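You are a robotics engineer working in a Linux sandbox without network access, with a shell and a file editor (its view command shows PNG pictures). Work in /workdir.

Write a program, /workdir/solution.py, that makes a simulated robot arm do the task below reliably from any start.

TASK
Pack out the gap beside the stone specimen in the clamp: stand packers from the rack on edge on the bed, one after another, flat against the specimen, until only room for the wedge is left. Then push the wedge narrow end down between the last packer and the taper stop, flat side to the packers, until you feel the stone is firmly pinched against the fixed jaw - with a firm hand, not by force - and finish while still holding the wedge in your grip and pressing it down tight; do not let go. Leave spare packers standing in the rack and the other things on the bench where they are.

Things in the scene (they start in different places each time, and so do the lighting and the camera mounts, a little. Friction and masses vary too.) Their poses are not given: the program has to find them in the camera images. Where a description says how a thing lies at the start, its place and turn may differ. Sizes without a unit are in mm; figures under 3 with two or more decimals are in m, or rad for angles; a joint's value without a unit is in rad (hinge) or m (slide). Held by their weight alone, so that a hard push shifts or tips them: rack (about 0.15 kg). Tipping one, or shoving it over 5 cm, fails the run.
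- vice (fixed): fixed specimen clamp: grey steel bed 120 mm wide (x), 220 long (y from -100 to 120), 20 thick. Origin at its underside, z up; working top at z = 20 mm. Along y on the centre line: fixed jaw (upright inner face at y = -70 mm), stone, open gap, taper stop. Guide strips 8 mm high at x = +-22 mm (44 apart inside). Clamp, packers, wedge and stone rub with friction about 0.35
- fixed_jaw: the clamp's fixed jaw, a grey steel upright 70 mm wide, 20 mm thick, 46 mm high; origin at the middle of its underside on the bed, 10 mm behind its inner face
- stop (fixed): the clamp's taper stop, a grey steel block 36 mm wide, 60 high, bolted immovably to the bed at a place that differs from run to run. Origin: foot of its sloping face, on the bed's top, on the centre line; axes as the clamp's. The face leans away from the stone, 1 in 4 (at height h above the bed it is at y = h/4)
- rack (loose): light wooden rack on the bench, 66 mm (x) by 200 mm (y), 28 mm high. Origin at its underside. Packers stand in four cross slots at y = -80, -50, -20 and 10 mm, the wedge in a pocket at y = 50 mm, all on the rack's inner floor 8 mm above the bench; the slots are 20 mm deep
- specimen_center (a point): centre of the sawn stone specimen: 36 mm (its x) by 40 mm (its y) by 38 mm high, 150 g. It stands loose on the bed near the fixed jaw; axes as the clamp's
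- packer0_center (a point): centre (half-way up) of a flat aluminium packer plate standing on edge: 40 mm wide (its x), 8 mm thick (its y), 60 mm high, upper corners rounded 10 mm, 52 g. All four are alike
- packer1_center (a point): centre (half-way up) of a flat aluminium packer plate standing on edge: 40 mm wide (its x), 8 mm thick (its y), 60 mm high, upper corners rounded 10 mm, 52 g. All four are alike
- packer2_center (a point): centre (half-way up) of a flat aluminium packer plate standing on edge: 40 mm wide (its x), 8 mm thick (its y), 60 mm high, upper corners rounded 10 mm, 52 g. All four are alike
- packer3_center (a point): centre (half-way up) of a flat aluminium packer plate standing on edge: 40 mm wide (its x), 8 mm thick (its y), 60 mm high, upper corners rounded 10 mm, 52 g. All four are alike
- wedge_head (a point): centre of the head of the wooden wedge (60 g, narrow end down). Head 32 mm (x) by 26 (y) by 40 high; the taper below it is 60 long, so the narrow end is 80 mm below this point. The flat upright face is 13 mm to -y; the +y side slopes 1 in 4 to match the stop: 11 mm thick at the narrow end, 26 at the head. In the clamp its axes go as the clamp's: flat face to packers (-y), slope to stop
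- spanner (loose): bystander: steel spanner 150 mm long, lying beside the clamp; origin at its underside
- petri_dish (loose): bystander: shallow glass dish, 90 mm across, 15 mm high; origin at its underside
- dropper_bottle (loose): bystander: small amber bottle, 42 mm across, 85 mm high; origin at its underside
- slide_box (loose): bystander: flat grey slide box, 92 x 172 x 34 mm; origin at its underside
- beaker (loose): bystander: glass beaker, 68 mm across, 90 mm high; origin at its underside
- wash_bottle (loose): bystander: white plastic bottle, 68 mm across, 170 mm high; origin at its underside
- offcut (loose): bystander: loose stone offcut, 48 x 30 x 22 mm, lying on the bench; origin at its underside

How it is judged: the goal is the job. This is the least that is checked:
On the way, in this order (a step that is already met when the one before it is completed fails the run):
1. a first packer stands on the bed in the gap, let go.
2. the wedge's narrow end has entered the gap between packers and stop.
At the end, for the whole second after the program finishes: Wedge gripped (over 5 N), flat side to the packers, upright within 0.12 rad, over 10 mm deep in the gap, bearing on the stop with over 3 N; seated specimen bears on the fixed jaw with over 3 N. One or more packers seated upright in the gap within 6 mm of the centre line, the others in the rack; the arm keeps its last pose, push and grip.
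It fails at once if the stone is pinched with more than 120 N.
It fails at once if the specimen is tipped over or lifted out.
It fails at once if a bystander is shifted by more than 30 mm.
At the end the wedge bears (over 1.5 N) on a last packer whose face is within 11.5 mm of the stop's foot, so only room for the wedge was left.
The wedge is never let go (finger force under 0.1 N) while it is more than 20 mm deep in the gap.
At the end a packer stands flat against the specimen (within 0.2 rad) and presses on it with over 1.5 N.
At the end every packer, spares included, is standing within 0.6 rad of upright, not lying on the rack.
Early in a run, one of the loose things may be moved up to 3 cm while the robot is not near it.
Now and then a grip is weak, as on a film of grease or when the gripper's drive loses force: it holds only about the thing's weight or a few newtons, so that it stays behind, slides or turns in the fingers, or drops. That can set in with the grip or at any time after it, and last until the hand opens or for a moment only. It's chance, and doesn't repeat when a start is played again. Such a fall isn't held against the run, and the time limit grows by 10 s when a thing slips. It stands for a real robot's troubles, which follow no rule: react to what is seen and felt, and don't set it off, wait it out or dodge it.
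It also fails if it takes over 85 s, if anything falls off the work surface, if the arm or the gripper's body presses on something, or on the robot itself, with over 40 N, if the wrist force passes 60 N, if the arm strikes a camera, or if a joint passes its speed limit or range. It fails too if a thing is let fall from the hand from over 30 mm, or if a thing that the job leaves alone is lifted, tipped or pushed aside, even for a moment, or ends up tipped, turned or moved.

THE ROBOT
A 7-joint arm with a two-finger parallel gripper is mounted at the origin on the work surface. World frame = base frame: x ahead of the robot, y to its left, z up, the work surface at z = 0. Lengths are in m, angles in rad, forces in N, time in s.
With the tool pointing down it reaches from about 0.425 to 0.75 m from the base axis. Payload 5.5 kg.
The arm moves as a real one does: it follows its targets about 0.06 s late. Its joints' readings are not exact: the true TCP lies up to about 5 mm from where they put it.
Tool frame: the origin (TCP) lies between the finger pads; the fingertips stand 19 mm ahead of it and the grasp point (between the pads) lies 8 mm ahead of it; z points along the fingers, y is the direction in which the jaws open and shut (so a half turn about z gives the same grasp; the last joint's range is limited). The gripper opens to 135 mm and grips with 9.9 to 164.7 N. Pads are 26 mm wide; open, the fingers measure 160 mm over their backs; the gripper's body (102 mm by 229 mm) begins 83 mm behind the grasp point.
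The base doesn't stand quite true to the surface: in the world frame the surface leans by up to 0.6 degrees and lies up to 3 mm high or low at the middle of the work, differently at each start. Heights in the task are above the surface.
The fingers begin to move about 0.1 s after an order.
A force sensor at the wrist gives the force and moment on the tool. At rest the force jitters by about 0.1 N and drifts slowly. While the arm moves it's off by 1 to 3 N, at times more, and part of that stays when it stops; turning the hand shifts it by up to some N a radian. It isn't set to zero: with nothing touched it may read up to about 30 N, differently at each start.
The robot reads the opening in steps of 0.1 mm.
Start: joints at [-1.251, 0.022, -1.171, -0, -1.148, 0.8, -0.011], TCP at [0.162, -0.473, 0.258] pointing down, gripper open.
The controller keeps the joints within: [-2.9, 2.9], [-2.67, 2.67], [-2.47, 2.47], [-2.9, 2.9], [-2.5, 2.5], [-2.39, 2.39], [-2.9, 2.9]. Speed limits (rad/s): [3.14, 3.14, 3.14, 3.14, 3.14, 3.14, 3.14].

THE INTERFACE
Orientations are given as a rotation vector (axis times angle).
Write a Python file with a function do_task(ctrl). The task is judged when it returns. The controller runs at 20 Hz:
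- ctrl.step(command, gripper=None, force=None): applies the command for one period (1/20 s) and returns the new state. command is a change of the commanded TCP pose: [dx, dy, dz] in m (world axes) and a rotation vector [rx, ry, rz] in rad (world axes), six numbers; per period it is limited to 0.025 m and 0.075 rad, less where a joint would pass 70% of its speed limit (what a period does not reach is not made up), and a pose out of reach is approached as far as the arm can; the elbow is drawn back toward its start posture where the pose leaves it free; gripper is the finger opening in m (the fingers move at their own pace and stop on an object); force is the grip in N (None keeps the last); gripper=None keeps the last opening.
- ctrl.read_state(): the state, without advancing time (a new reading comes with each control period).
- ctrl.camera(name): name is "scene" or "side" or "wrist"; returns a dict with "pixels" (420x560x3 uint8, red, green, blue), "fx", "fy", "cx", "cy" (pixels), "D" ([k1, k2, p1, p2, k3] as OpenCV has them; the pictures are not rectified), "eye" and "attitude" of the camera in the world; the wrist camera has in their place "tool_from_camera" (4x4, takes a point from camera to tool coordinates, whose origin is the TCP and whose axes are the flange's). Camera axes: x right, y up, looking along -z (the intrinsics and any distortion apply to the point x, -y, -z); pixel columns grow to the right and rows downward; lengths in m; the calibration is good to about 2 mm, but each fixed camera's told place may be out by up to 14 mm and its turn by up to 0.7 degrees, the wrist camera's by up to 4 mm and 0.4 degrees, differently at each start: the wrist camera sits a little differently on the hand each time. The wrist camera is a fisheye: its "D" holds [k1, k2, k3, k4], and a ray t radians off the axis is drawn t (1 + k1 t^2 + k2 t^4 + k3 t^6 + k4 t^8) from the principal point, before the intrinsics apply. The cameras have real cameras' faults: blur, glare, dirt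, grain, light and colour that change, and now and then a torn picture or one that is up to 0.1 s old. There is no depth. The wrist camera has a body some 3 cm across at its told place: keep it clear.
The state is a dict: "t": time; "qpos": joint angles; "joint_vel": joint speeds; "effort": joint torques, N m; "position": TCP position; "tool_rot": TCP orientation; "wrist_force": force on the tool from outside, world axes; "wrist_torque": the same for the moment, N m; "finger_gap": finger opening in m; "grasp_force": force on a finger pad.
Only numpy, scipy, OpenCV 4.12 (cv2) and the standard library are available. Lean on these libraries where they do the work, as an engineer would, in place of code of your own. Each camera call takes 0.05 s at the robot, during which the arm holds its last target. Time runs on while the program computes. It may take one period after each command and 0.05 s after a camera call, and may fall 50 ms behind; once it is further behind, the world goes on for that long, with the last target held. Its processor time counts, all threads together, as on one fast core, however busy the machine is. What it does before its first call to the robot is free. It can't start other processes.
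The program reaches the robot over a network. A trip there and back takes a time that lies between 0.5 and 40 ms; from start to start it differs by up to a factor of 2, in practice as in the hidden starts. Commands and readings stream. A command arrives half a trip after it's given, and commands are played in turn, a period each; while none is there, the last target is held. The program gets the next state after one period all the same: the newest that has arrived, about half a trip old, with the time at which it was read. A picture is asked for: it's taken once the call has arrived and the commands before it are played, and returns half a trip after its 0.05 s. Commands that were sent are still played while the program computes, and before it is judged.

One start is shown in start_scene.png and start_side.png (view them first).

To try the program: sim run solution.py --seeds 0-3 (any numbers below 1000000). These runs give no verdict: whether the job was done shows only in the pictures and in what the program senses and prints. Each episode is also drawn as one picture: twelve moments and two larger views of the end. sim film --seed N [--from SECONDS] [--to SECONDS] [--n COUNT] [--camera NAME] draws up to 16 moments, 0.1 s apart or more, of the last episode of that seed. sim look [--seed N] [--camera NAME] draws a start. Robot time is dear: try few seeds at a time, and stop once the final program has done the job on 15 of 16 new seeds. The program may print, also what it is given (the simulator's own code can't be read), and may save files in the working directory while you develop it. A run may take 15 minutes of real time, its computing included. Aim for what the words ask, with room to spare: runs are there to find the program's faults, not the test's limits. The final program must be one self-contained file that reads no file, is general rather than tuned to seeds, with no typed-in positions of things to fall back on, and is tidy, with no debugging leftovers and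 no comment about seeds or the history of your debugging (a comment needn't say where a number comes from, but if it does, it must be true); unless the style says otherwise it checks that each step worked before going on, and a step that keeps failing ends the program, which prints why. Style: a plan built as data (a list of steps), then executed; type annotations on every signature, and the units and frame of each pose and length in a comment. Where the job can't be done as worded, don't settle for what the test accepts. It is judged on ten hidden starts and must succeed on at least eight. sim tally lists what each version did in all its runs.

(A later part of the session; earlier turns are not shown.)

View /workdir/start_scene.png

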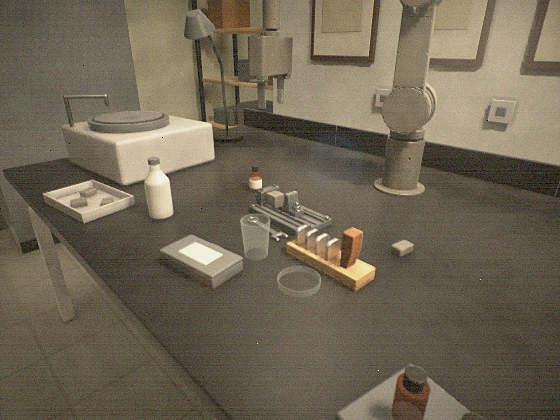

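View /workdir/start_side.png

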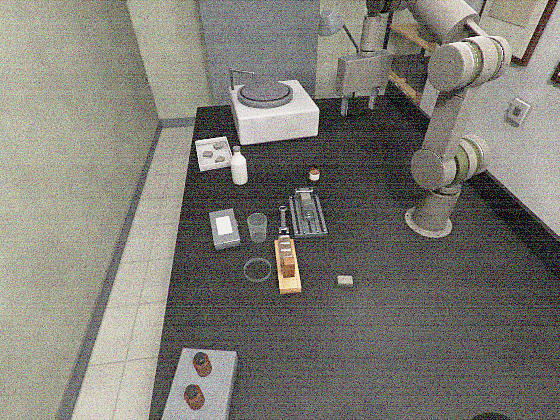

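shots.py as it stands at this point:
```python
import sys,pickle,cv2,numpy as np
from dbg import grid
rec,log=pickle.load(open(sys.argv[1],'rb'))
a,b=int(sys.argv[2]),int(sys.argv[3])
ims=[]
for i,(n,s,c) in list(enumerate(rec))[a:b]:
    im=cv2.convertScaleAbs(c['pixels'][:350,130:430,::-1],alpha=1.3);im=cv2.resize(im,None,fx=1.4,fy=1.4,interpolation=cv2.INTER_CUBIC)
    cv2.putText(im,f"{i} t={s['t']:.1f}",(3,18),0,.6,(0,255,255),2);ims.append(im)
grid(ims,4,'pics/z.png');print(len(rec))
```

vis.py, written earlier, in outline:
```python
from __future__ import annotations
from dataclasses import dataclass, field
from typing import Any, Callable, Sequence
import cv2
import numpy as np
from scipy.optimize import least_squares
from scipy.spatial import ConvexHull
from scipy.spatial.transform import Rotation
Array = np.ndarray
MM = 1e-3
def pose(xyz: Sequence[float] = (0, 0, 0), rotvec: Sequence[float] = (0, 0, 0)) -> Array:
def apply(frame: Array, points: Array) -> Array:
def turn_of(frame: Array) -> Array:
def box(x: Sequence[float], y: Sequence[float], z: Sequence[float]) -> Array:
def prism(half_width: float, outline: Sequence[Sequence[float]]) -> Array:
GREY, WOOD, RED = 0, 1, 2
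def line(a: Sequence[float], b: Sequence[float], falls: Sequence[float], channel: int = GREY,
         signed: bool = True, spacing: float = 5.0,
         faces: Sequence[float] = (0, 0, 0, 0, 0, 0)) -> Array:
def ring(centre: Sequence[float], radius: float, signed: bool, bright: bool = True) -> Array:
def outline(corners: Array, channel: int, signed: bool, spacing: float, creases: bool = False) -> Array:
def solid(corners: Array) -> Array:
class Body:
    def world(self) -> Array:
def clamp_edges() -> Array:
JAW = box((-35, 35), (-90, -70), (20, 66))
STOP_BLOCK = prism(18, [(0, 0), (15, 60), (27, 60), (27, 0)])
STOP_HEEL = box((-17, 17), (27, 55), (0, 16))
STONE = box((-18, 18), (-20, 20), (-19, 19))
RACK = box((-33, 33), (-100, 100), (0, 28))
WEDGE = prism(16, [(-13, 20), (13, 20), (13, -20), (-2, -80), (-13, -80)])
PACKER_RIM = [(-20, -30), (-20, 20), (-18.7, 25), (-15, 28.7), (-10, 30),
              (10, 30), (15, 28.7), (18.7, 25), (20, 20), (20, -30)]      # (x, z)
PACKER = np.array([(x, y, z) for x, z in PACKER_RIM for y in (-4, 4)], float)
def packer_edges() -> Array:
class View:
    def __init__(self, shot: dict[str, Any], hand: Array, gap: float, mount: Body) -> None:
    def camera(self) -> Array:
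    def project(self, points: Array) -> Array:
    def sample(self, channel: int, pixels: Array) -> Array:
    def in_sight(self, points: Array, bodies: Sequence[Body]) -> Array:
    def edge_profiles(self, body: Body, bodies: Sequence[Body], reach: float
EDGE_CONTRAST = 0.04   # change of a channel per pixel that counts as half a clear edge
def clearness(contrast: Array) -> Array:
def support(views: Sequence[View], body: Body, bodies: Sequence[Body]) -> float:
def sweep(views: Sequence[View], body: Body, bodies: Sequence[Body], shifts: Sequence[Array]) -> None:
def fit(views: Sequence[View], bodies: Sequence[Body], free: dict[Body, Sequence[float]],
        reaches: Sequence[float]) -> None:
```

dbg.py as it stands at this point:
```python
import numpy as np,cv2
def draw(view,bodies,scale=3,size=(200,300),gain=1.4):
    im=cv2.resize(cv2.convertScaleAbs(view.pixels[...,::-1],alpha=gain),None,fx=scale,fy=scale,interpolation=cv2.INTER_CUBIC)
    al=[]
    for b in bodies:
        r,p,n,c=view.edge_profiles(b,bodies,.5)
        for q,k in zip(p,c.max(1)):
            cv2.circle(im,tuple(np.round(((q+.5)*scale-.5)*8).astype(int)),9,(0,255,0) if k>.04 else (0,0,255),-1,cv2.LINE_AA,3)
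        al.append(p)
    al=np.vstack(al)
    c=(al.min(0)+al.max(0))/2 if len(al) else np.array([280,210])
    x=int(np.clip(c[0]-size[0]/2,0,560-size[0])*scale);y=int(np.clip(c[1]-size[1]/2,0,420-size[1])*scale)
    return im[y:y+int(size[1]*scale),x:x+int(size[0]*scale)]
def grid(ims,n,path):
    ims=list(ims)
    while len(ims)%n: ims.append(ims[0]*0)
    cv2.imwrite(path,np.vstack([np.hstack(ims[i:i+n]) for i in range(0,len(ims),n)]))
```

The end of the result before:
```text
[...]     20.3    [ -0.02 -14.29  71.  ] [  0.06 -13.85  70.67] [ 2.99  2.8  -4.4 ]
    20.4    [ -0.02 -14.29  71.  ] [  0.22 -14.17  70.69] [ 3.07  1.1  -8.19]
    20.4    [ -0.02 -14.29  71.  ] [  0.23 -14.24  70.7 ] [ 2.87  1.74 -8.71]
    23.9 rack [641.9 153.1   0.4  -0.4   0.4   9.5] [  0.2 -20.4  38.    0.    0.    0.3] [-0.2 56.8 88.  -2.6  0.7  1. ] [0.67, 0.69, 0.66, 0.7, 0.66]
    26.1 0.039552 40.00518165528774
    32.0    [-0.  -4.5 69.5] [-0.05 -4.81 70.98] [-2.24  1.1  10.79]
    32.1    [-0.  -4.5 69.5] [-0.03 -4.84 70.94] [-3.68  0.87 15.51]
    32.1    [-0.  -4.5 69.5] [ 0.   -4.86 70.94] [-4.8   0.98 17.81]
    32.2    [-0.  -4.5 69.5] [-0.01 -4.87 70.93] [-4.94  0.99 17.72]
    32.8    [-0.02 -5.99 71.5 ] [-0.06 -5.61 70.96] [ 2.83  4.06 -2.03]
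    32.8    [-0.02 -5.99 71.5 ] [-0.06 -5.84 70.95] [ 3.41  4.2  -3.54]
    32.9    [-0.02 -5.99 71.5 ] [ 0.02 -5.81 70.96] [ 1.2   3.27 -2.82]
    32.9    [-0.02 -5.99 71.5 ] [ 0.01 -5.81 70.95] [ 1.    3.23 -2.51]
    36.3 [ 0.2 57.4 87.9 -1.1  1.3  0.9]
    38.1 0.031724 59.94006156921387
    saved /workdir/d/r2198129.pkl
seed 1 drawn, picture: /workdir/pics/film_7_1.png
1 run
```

```bash
cd /workdir; python3 shots.py d/r2198129.pkl 6 24; cp pics/z.png pics/z1.png;  python3 shots.py d/r2198129.pkl 24 32; python3 - <<'E'
import pickle,numpy as np
np.set_printoptions(suppress=True,linewidth=200,precision=2)
rec,log=pickle.load(open('/workdir/d/r2198129.pkl','rb'))
z=np.cumsum([l[0][2] for l in log])+.25696
for (c,g,f,s),zz in zip(log,z):
    if 12.7<s['t']<13.5 or 18<s['t']<21.6: print(f"{s['t']:.2f} {zz*1e3:.2f}",s['position']*1e3,s['wrist_force'],s['wrist_torque'],g,s['finger_gap'],round(s['grasp_force'],1))
E
```

View /workdir/pics/z1.png

View /workdir/pics/z.png

```text
29
29
12.75 56.40 [638.14 172.25  56.14] [  1.22 -14.56  -7.25] [-0.01 -0.05  0.05] None 0.056032 0.0
12.80 56.40 [638.22 172.21  56.17] [  1.57 -14.31  -6.97] [ 0.02 -0.08  0.05] None 0.056032 0.0
12.95 56.40 [638.19 172.19  56.16] [  1.35 -14.24  -7.18] [ 0.01 -0.04  0.06] 0.03 0.056032 0.0
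13.00 56.40 [638.18 172.17  56.15] [  1.4  -14.5   -7.44] [-0.   -0.04  0.05] 0.03 0.056032 0.0
13.05 56.40 [638.22 172.17  56.17] [  1.29 -14.38  -7.3 ] [ 0.01 -0.05  0.05] 0.03 0.055722999999999995 0.0
13.10 56.40 [638.18 172.17  56.14] [  1.46 -14.38  -7.28] [ 0.02 -0.06  0.04] 0.03 0.05047 0.0
13.15 56.40 [638.18 172.18  56.15] [  1.39 -14.42  -7.32] [ 0.01 -0.06  0.05] 0.03 0.042024 0.0
13.20 56.40 [638.47 172.27  56.18] [  1.14 -14.46  -6.73] [-0.    0.01  0.06] 0.03 0.039552 40.0
13.25 56.40 [638.7  172.32  56.15] [  1.5  -14.15  -6.47] [-0.03  0.04  0.05] 0.03 0.039552 40.0
13.30 56.40 [638.72 172.32  56.16] [  1.01 -14.28  -6.33] [-0.01  0.09  0.05] 0.03 0.039552 40.0
13.35 56.40 [638.71 172.32  56.14] [  1.15 -14.29  -6.35] [-0.04  0.09  0.04] 0.03 0.039552 40.0
13.40 56.40 [638.71 172.34  56.14] [  1.07 -14.38  -6.32] [-0.03  0.09  0.05] 0.03 0.039552 40.0
13.45 56.40 [638.71 172.33  56.15] [  1.13 -14.49  -6.44] [-0.02  0.1   0.04] None 0.039552 40.0
18.03 79.61 [ 460.48 -114.6    80.14] [  1.17 -14.42  -8.23] [ 0.   -0.02  0.01] None 0.039552 40.0
18.08 79.61 [ 460.61 -114.62   80.14] [  1.46 -14.54  -7.93] [ 0.01 -0.05  0.02] None 0.039552 40.0
18.13 79.61 [ 460.7  -114.64   80.16] [  1.26 -14.44  -7.87] [ 0.01 -0.04  0.02] None 0.039552 40.0
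18.27 79.61 [ 460.87 -114.7    80.19] [  1.43 -14.73  -7.91] [-0.   -0.03  0.02] None 0.039552 40.0
18.32 79.61 [ 460.88 -114.68   80.18] [  1.28 -14.69  -7.84] [-0.   -0.04  0.02] None 0.039552 40.0
18.38 79.61 [ 460.89 -114.69   80.19] [  1.34 -14.74  -7.76] [-0.01 -0.03  0.03] None 0.039552 40.0
18.43 79.11 [ 460.9  -114.7    80.18] [  1.23 -14.67  -7.81] [-0.01 -0.03  0.03] None 0.039552 40.0
18.48 78.61 [ 460.98 -114.73   80.15] [  2.03 -15.03  -7.04] [-0.04 -0.13  0.01] None 0.039552 40.0
18.52 78.11 [ 460.96 -114.72   79.74] [  1.14 -14.51  -7.48] [-0.02 -0.03  0.02] None 0.039552 40.0
18.57 77.61 [ 460.76 -114.66   79.25] [  1.16 -14.67  -7.97] [-0.01 -0.04  0.01] None 0.039552 40.0
18.62 77.11 [ 460.45 -114.55   78.78] [  1.24 -14.84  -8.16] [ 0.   -0.03  0.01] None 0.039552 40.0
18.68 76.61 [ 460.24 -114.5    78.36] [  1.64 -14.96  -8.06] [ 0.01 -0.04  0.02] None 0.039552 40.0
18.73 76.12 [ 460.03 -114.47   77.91] [  1.86 -15.17  -7.48] [-0.01 -0.06  0.02] None 0.039552 40.0
18.77 75.62 [ 459.84 -114.42   77.16] [  0.81 -14.23  -7.95] [ 0.01 -0.01  0.02] None 0.039552 40.0
18.82 75.12 [ 460.18 -114.53   76.52] [  1.68 -14.65  -7.89] [-0.01 -0.06  0.02] None 0.039552 40.0
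18.88 74.62 [ 460.36 -114.57   75.97] [  1.46 -14.74  -7.61] [-0.   -0.04  0.02] None 0.039552 40.0
18.93 74.12 [ 460.36 -114.55   75.44] [  1.53 -14.65  -7.82] [-0.01 -0.05  0.03] None 0.039552 40.0
18.98 73.62 [ 460.35 -114.55   74.95] [  1.44 -14.49  -7.87] [-0.01 -0.05  0.03] None 0.039552 40.0
19.02 73.12 [ 460.31 -114.55   74.43] [  1.32 -14.72  -7.74] [-0.01 -0.03  0.02] None 0.039552 40.0
19.07 72.62 [ 460.37 -114.56   73.97] [  1.34 -15.06  -8.12] [-0.01 -0.03  0.02] None 0.039552 40.0
19.12 72.12 [ 460.4  -114.56   73.49] [  1.21 -15.16  -8.34] [ 0.   -0.01  0.02] None 0.039552 40.0
19.18 71.62 [ 460.4  -114.58   72.99] [  1.04 -14.99  -7.84] [-0.02 -0.04  0.03] None 0.039552 40.0
19.23 71.12 [ 460.42 -114.56   72.52] [  1.58 -14.81  -7.79] [ 0.01 -0.03  0.02] None 0.039552 40.0
19.27 70.62 [ 460.41 -114.57   72.02] [  1.87 -14.73  -7.97] [-0.01 -0.03  0.04] None 0.039552 40.0
19.32 70.12 [ 460.39 -114.57   71.51] [  1.6  -14.92  -7.92] [-0.01 -0.03  0.02] None 0.039552 40.0
19.38 69.62 [ 460.4  -114.58   71.02] [  1.63 -14.84  -7.97] [ 0.   -0.04  0.02] None 0.039552 40.0
19.43 69.12 [ 460.41 -114.58   70.53] [  1.87 -14.69  -7.94] [-0.01 -0.02  0.02] None 0.039552 40.0
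19.48 68.62 [ 460.47 -114.6    70.3 ] [ -0.5 -14.7   3.2] [-0.1   0.64  0.01] None 0.039552 40.0
19.52 68.62 [ 460.51 -114.61   70.27] [ -1.71 -14.75   9.81] [-0.14  0.98 -0.01] None 0.039552 40.0
19.57 68.62 [ 460.53 -114.64   70.24] [ -2.83 -14.73  12.16] [-0.22  1.32 -0.01] None 0.039552 40.0
19.62 68.62 [ 460.52 -114.63   70.24] [ -2.94 -14.86  12.11] [-0.2  1.3 -0. ] None 0.039552 40.0
19.68 68.62 [ 460.53 -114.63   70.24] [ -2.99 -14.72  12.18] [-0.2   1.31 -0.02] None 0.039552 40.0
19.73 69.12 [ 460.53 -114.63   70.26] [ -2.98 -14.68  12.08] [-0.2   1.3  -0.02] None 0.039552 40.0
19.77 70.12 [ 460.5  -114.62   70.24] [ -2.89 -14.79  12.02] [-0.21  1.31 -0.02] None 0.039552 40.0
19.82 70.62 [ 460.52 -114.64   70.25] [ -2.93 -14.77  12.15] [-0.21  1.31 -0.02] None 0.039552 40.0
19.88 70.62 [ 460.52 -114.63   70.24] [ -2.84 -14.7   12.17] [-0.22  1.3  -0.01] None 0.039552 40.0
19.93 70.62 [ 460.54 -114.63   70.25] [ -2.92 -14.76  11.97] [-0.21  1.31 -0.01] None 0.039552 40.0
19.98 70.62 [ 460.55 -114.64   70.26] [ -2.96 -14.81  12.12] [-0.21  1.3  -0.02] None 0.039552 40.0
20.02 70.61 [ 460.54 -114.64   70.25] [ -2.94 -14.7   12.06] [-0.22  1.31 -0.02] None 0.039552 40.0
20.07 70.61 [ 460.53 -114.64   70.24] [ -2.97 -14.84  12.13] [-0.19  1.31 -0.02] None 0.039552 40.0
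20.12 70.61 [ 460.53 -114.63   70.25] [ -3.02 -14.75  12.18] [-0.22  1.3  -0.02] None 0.039552 40.0
20.18 70.61 [ 460.55 -114.8    70.26] [ -1.18 -12.93  11.79] [0.25 0.78 0.01] None 0.039552 40.0
20.23 70.61 [ 460.64 -115.04   70.26] [ -2.84 -12.05  11.35] [0.48 1.28 0.  ] None 0.039552 40.0
20.27 70.61 [ 460.7  -115.24   70.28] [ -2.09 -11.03  10.2 ] [0.79 1.08 0.01] None 0.039552 40.0
20.32 70.61 [ 460.84 -115.47   70.28] [ -1.02 -11.22   7.71] [0.82 0.76 0.01] None 0.039552 40.0
20.38 70.61 [ 461.09 -115.73   70.3 ] [ -0.47 -12.81   3.91] [ 0.44  0.63 -0.02] None 0.039552 40.0
20.43 70.61 [ 461.12 -115.79   70.31] [ -0.86 -12.26   3.4 ] [ 0.49  0.78 -0.03] None 0.039552 40.0
20.48 70.61 [ 461.13 -115.81   70.31] [ -1.01 -12.19   3.52] [ 0.51  0.75 -0.  ] None 0.039552 40.0
20.52 70.61 [ 461.13 -115.8    70.3 ] [ -0.92 -12.26   3.53] [ 0.5   0.79 -0.01] None 0.039552 40.0
20.57 70.61 [ 461.12 -115.79   70.29] [ -1.03 -12.29   3.46] [ 0.5   0.76 -0.01] None 0.039552 40.0
20.62 70.61 [ 461.13 -115.8    70.31] [ -0.99 -12.36   3.4 ] [ 0.49  0.76 -0.01] None 0.039552 40.0
20.68 70.61 [ 461.12 -115.79   70.31] [ -0.95 -12.31   3.53] [ 0.5   0.78 -0.02] None 0.039552 40.0
20.73 70.61 [ 461.13 -115.81   70.31] [ -1.05 -12.39   3.51] [ 0.5   0.78 -0.02] None 0.039552 40.0
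20.77 70.61 [ 461.12 -115.78   70.29] [ -1.   -12.28   3.56] [ 0.5   0.76 -0.  ] None 0.039552 40.0
20.82 70.61 [ 461.13 -115.79   70.3 ] [ -0.97 -12.25   3.58] [ 0.49  0.78 -0.  ] None 0.039552 40.0
20.97 70.61 [ 461.15 -115.79   70.31] [ -0.88 -12.28   3.55] [ 0.5   0.78 -0.02] 0.056 0.039552 40.0
21.02 70.61 [ 461.11 -115.79   70.29] [ -1.04 -12.43   3.58] [ 0.49  0.77 -0.01] 0.056 0.039552 40.0
21.07 70.61 [ 461.14 -115.8    70.29] [ -0.24 -12.44  -0.1 ] [0.41 0.34 0.01] 0.056 0.039861 12.3
21.12 70.61 [ 461.43 -115.89   70.3 ] [  2.46 -14.58  -6.78] [-0.04 -0.15  0.02] 0.056 0.045114 0.0
21.17 70.61 [ 461.62 -115.95   70.34] [  1.75 -14.78  -7.28] [-0.03 -0.06  0.02] 0.056 0.051912 0.0
21.22 70.61 [ 461.66 -115.92   70.31] [  1.82 -14.78  -7.3 ] [-0.02 -0.07  0.03] 0.056 0.05459 0.0
21.27 70.61 [ 461.67 -115.93   70.32] [  1.95 -14.59  -7.58] [-0.01 -0.07  0.01] 0.056 0.055517 0.0
21.32 70.61 [ 461.68 -115.96   70.33] [  1.52 -14.68  -7.43] [-0.   -0.04  0.02] 0.056 0.055826 0.0
21.37 72.31 [ 461.66 -115.97   70.31] [  1.72 -14.57  -7.52] [-0.   -0.04  0.02] None 0.055929 0.0
21.42 77.28 [ 461.63 -115.95   70.3 ] [  1.59 -14.45  -7.41] [ 0.   -0.03  0.03] None 0.055929 0.0
21.47 85.11 [ 460.84 -115.73   70.67] [  1.04 -14.65  -9.88] [0.01 0.02 0.02] None 0.056032 0.0
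21.52 95.16 [ 460.35 -115.6    74.01] [  0.66 -14.17 -10.28] [ 0.01 -0.01  0.02] None 0.056032 0.0
21.57 106.63 [ 460.06 -115.53   81.3 ] [  0.53 -15.74  -9.7 ] [-0.01 -0.04  0.03] None 0.056032 0.0
```

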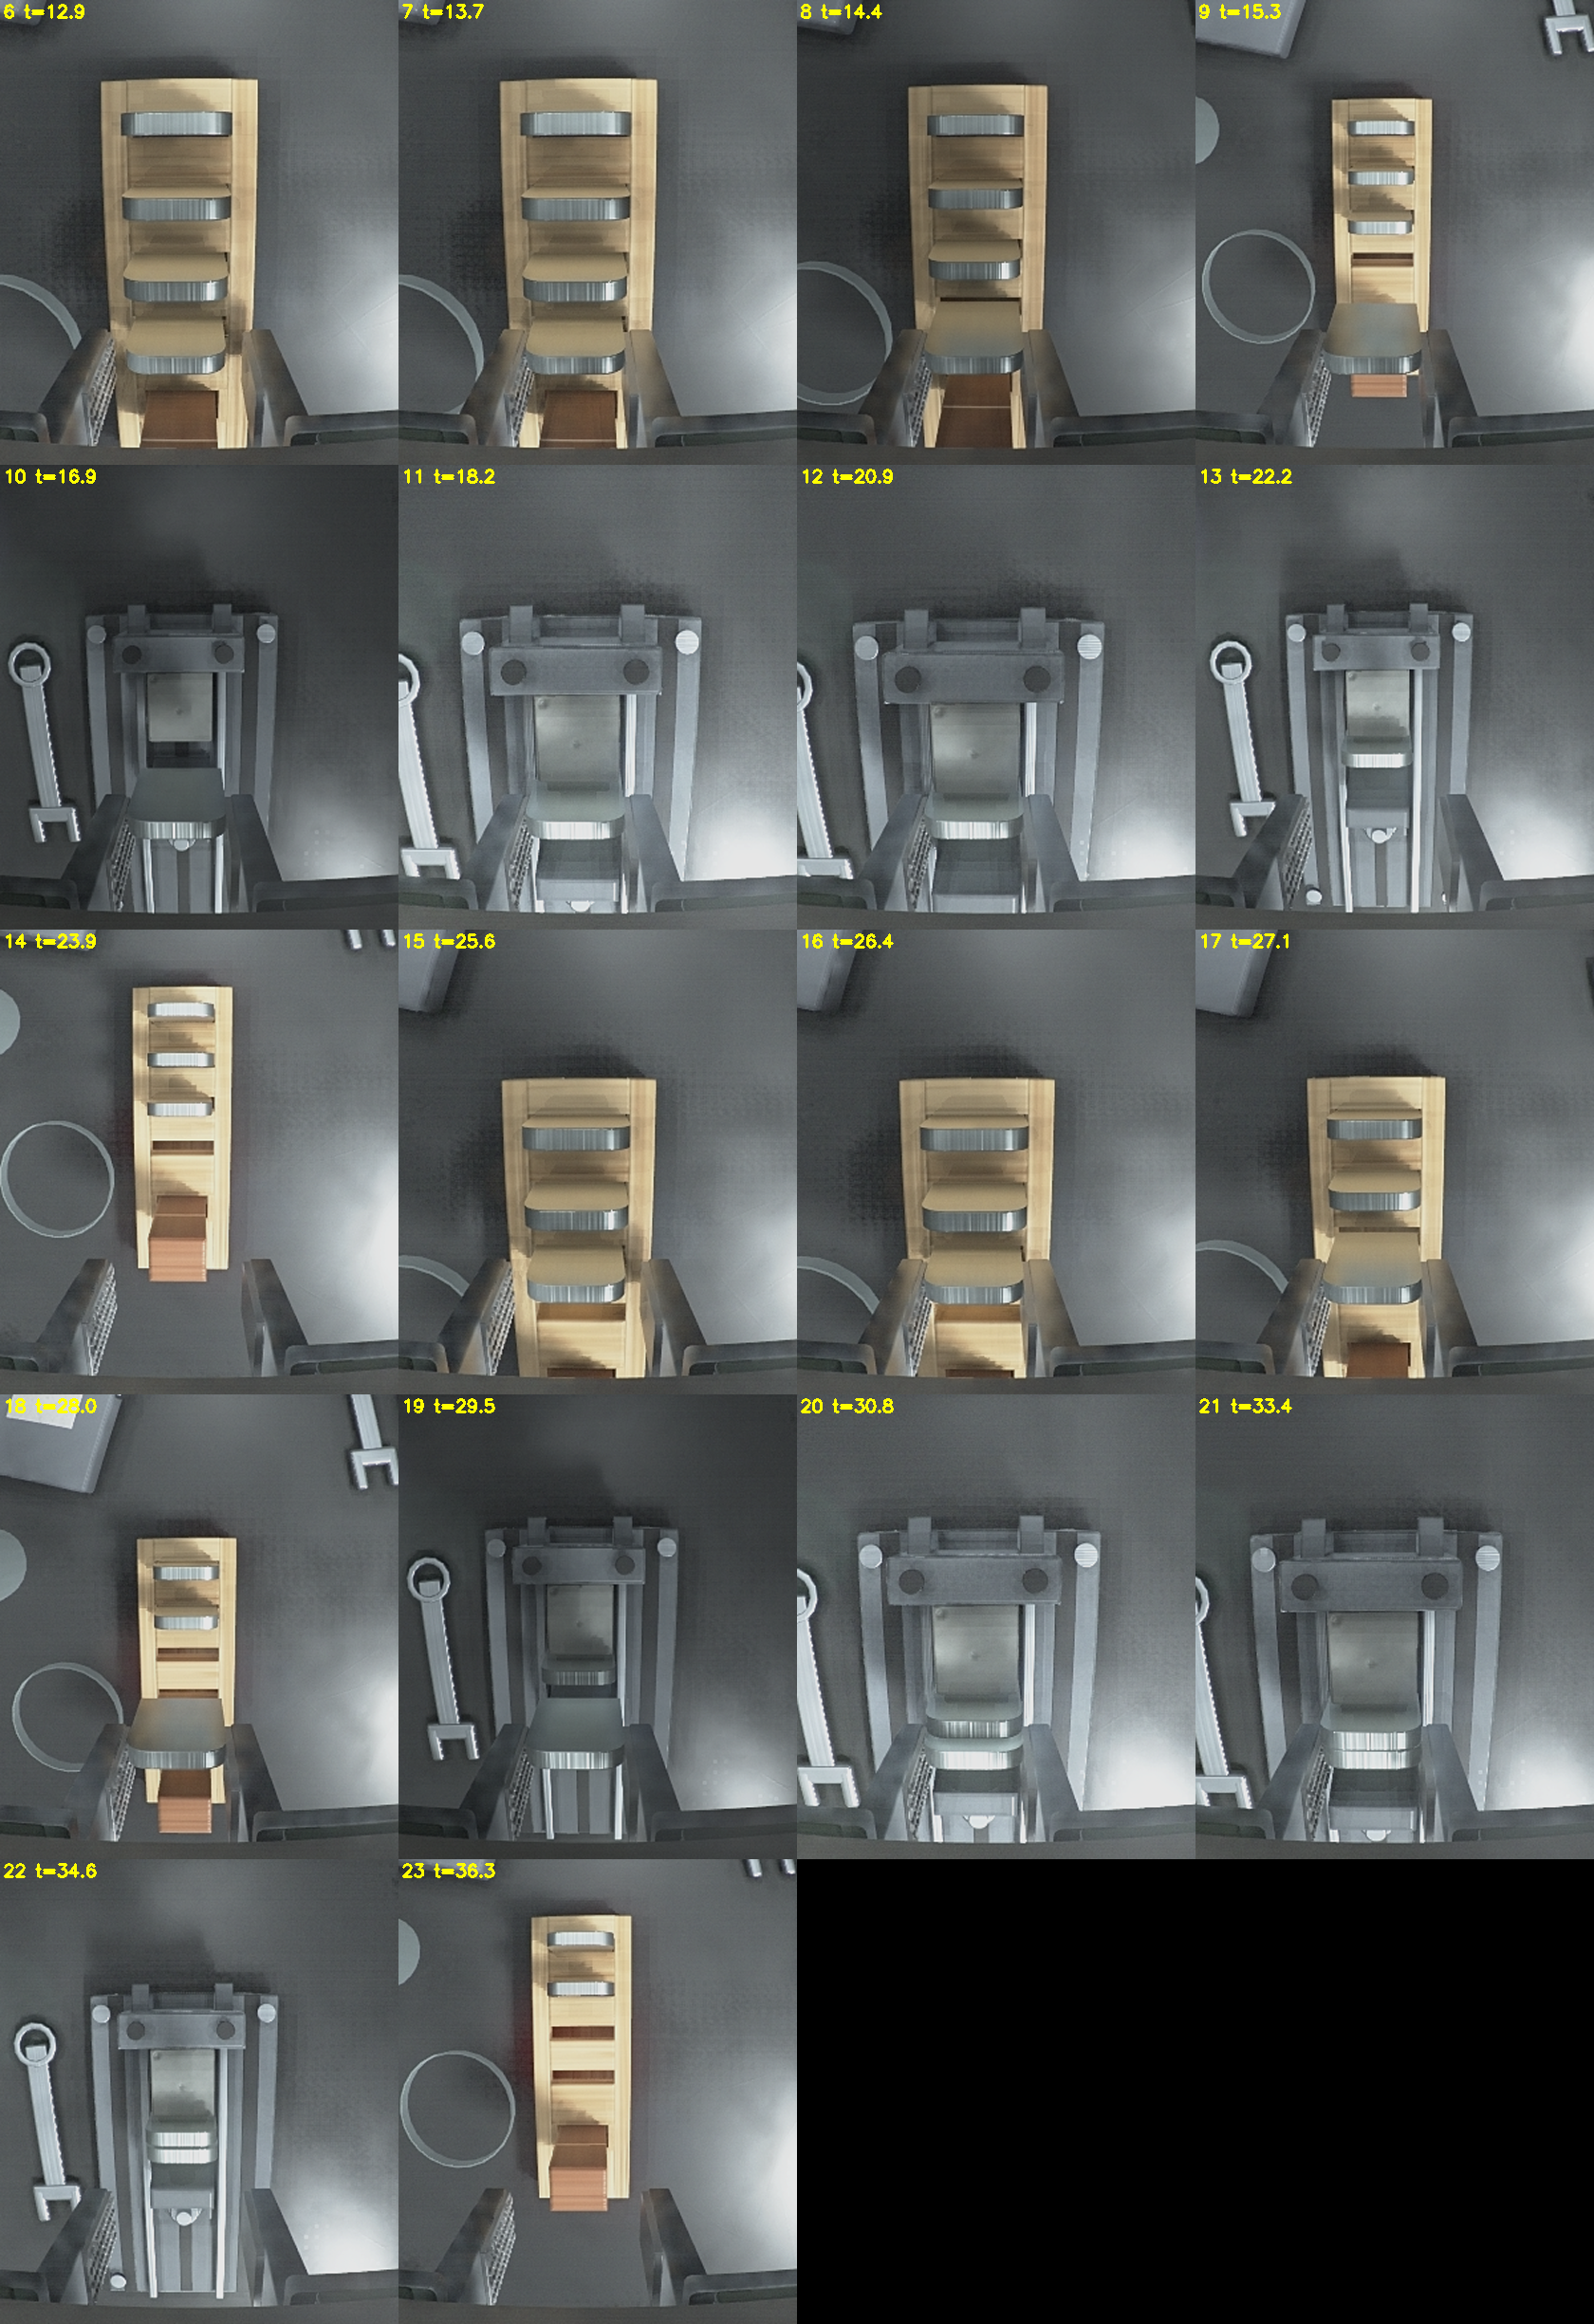

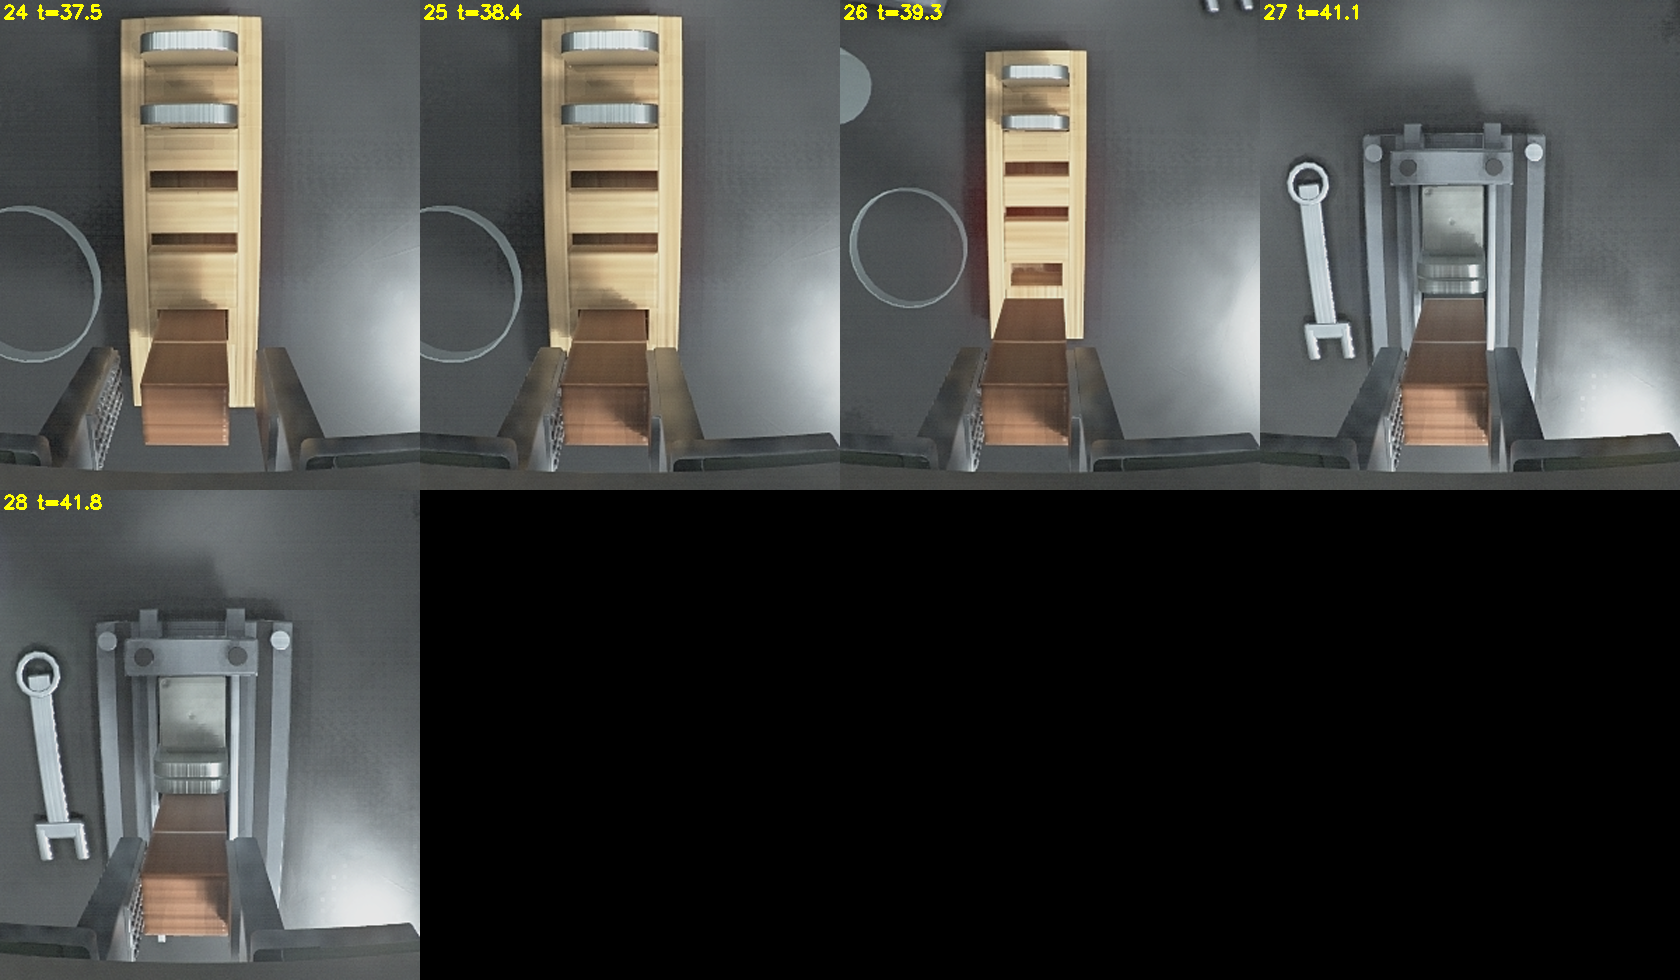

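```bash
cd /workdir; cat > t.py <<'E'
from vis import *
from dbg import *
import pickle,time
np.set_printoptions(suppress=True,linewidth=200,precision=2)
ims=[];pl=[]
def six(M): return np.r_[M[:3,3]*1e3,np.degrees(turn_of(M))]
rec,_=pickle.load(open('d/r2198129.pkl','rb'))
M0=rec[2][2]['tool_from_camera'];mount=Body(M0.copy())
V=[View(c,pose(s['position'],s['tool_rot']),s['finger_gap'],mount) for n,s,c in rec]
clamp=Body(sight_clamp(V[1]),None,clamp_edges(),[solid(JAW)])
stone=Body(pose((0,-.049,.039)),clamp,outline(STONE,GREY,True,4),[solid(STONE)])
fit([V[1]],[clamp,stone],{clamp:(5,5,2,.1,.1,3)},[5,3])
fit(V[2:5],[clamp,stone],{clamp:(5,5,3,.5,.5,3),mount:(3,3,3,.3,.3,.3)},[10,6,4,2])
print(six(clamp.local),(mount.local-M0)[:3,3]*1e3,six(np.linalg.inv(M0)@mount.local))
C=clamp.local
for i in (1,2,3,4,10,11,12,13,21,22,27):
    clamp.local=C;fit([V[i]],[clamp],{clamp:(5,5,5,.3,.3,3)},[4,2,2]);print(i,six(np.linalg.inv(C)@clamp.local))
rack=Body(sight_rack(V[5]),None,outline(RACK,WOOD,True,5),[solid(RACK)])
packers=[Body(pose((0,y*MM,.038)),rack,packer_edges(),[solid(PACKER)]) for y in (10,-20,-50,-80)]
wedge=Body(pose((0,.0575,.088)),rack,outline(WEDGE,RED,True,3),[solid(WEDGE)])
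RB=[rack,wedge]+packers
for vs in ([5],[6],[7],[5,6],[5,7]):
    vs=[V[i] for i in vs]
    fit(vs,RB,{rack:(5,5,5,.4,.4,3)},[5,3,2]);print(six(rack.local))
    fit(vs,packers,{rack:(5,5,5,.4,.4,3)},[5,3,2]);print('  packers only',six(rack.local))
    fit(vs,[rack,wedge],{rack:(5,5,5,.4,.4,3)},[5,3,2]);print('  rack only',six(rack.local))
fit([V[7]],RB,{rack:(5,5,5,.4,.4,3)},[5,3,2]);fit([V[7]],RB,{packers[0]:(1,2,0,0,0,0)},[3,2])
H=np.linalg.inv(V[7].hand.local)@packers[0].world();print(six(H))
for i in (7,8,9,10,11,12):
    b=Body(H,V[i].hand,np.vstack([packer_edges(),line((-20,-4,-30),(20,-4,-30),(0,0,-1),GREY,False,2)]),[solid(PACKER)])
    ims.append(draw(V[i],[b],scale=5,size=(120,120)))
grid(ims,3,'pics/z.png')
E
python3 t.py
```

View /workdir/pics/z.png

```text
[ 455.86 -102.25   -0.26    0.23    0.21   17.86] [ 1.01  1.78 -1.03] [ 1.78  0.66  1.29  0.15 -0.35 -0.07]
1 [ 0.35  0.9   1.41  0.24  0.33 -0.01]
2 [-0.05  0.05  0.4   0.31  0.24 -0.03]
3 [ 0.21  0.16 -0.39 -0.19 -0.19 -0.01]
4 [-0.21  0.06  1.34  0.07  0.48  0.04]
10 [-0.25  0.21  1.29  0.19  0.45  0.04]
11 [ 0.1   0.05  1.09 -0.05  0.46  0.03]
12 [-0.04  0.11  0.99 -0.06  0.47  0.05]
13 [-0.22  0.06  1.72  0.09  0.48 -0.04]
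21 [-0.03  0.13  1.08 -0.04  0.46  0.09]
22 [-0.21 -0.02  1.27 -0.09  0.55  0.03]
27 [-0.31 -0.15  1.14 -0.01  0.49  0.04]
[640.3  153.1   -0.72  -0.16   0.66   9.67]
  packers only [641.18 153.35  -2.61  -0.2    0.54   9.29]
  rack only [640.17 153.03   0.3   -0.37   0.76   9.71]
[640.48 152.97  -2.19  -0.5    0.68   9.76]
  packers only [641.8  153.43  -2.39  -0.32   0.16   9.14]
  rack only [640.56 153.02  -1.81  -0.34   0.26   9.85]
[640.47 152.93  -2.22  -0.49   0.46   9.89]
  packers only [641.64 153.31  -2.35  -0.36   0.04   9.41]
  rack only [640.54 153.02  -1.62  -0.27   0.09   9.93]
[640.5  152.9   -2.06  -0.52   0.62   9.76]
  packers only [641.77 153.19  -2.28  -0.44   0.02   9.25]
  rack only [640.27 153.14  -0.57  -0.5    0.72   9.76]
[640.43 152.82  -2.12  -0.58   0.72   9.8 ]
  packers only [641.55 153.13  -2.31  -0.46   0.15   9.36]
  rack only [640.21 153.14  -0.37  -0.41   0.77   9.77]
[   8.95   -0.24   20.46  126.97 -127.27   -0.07]
```

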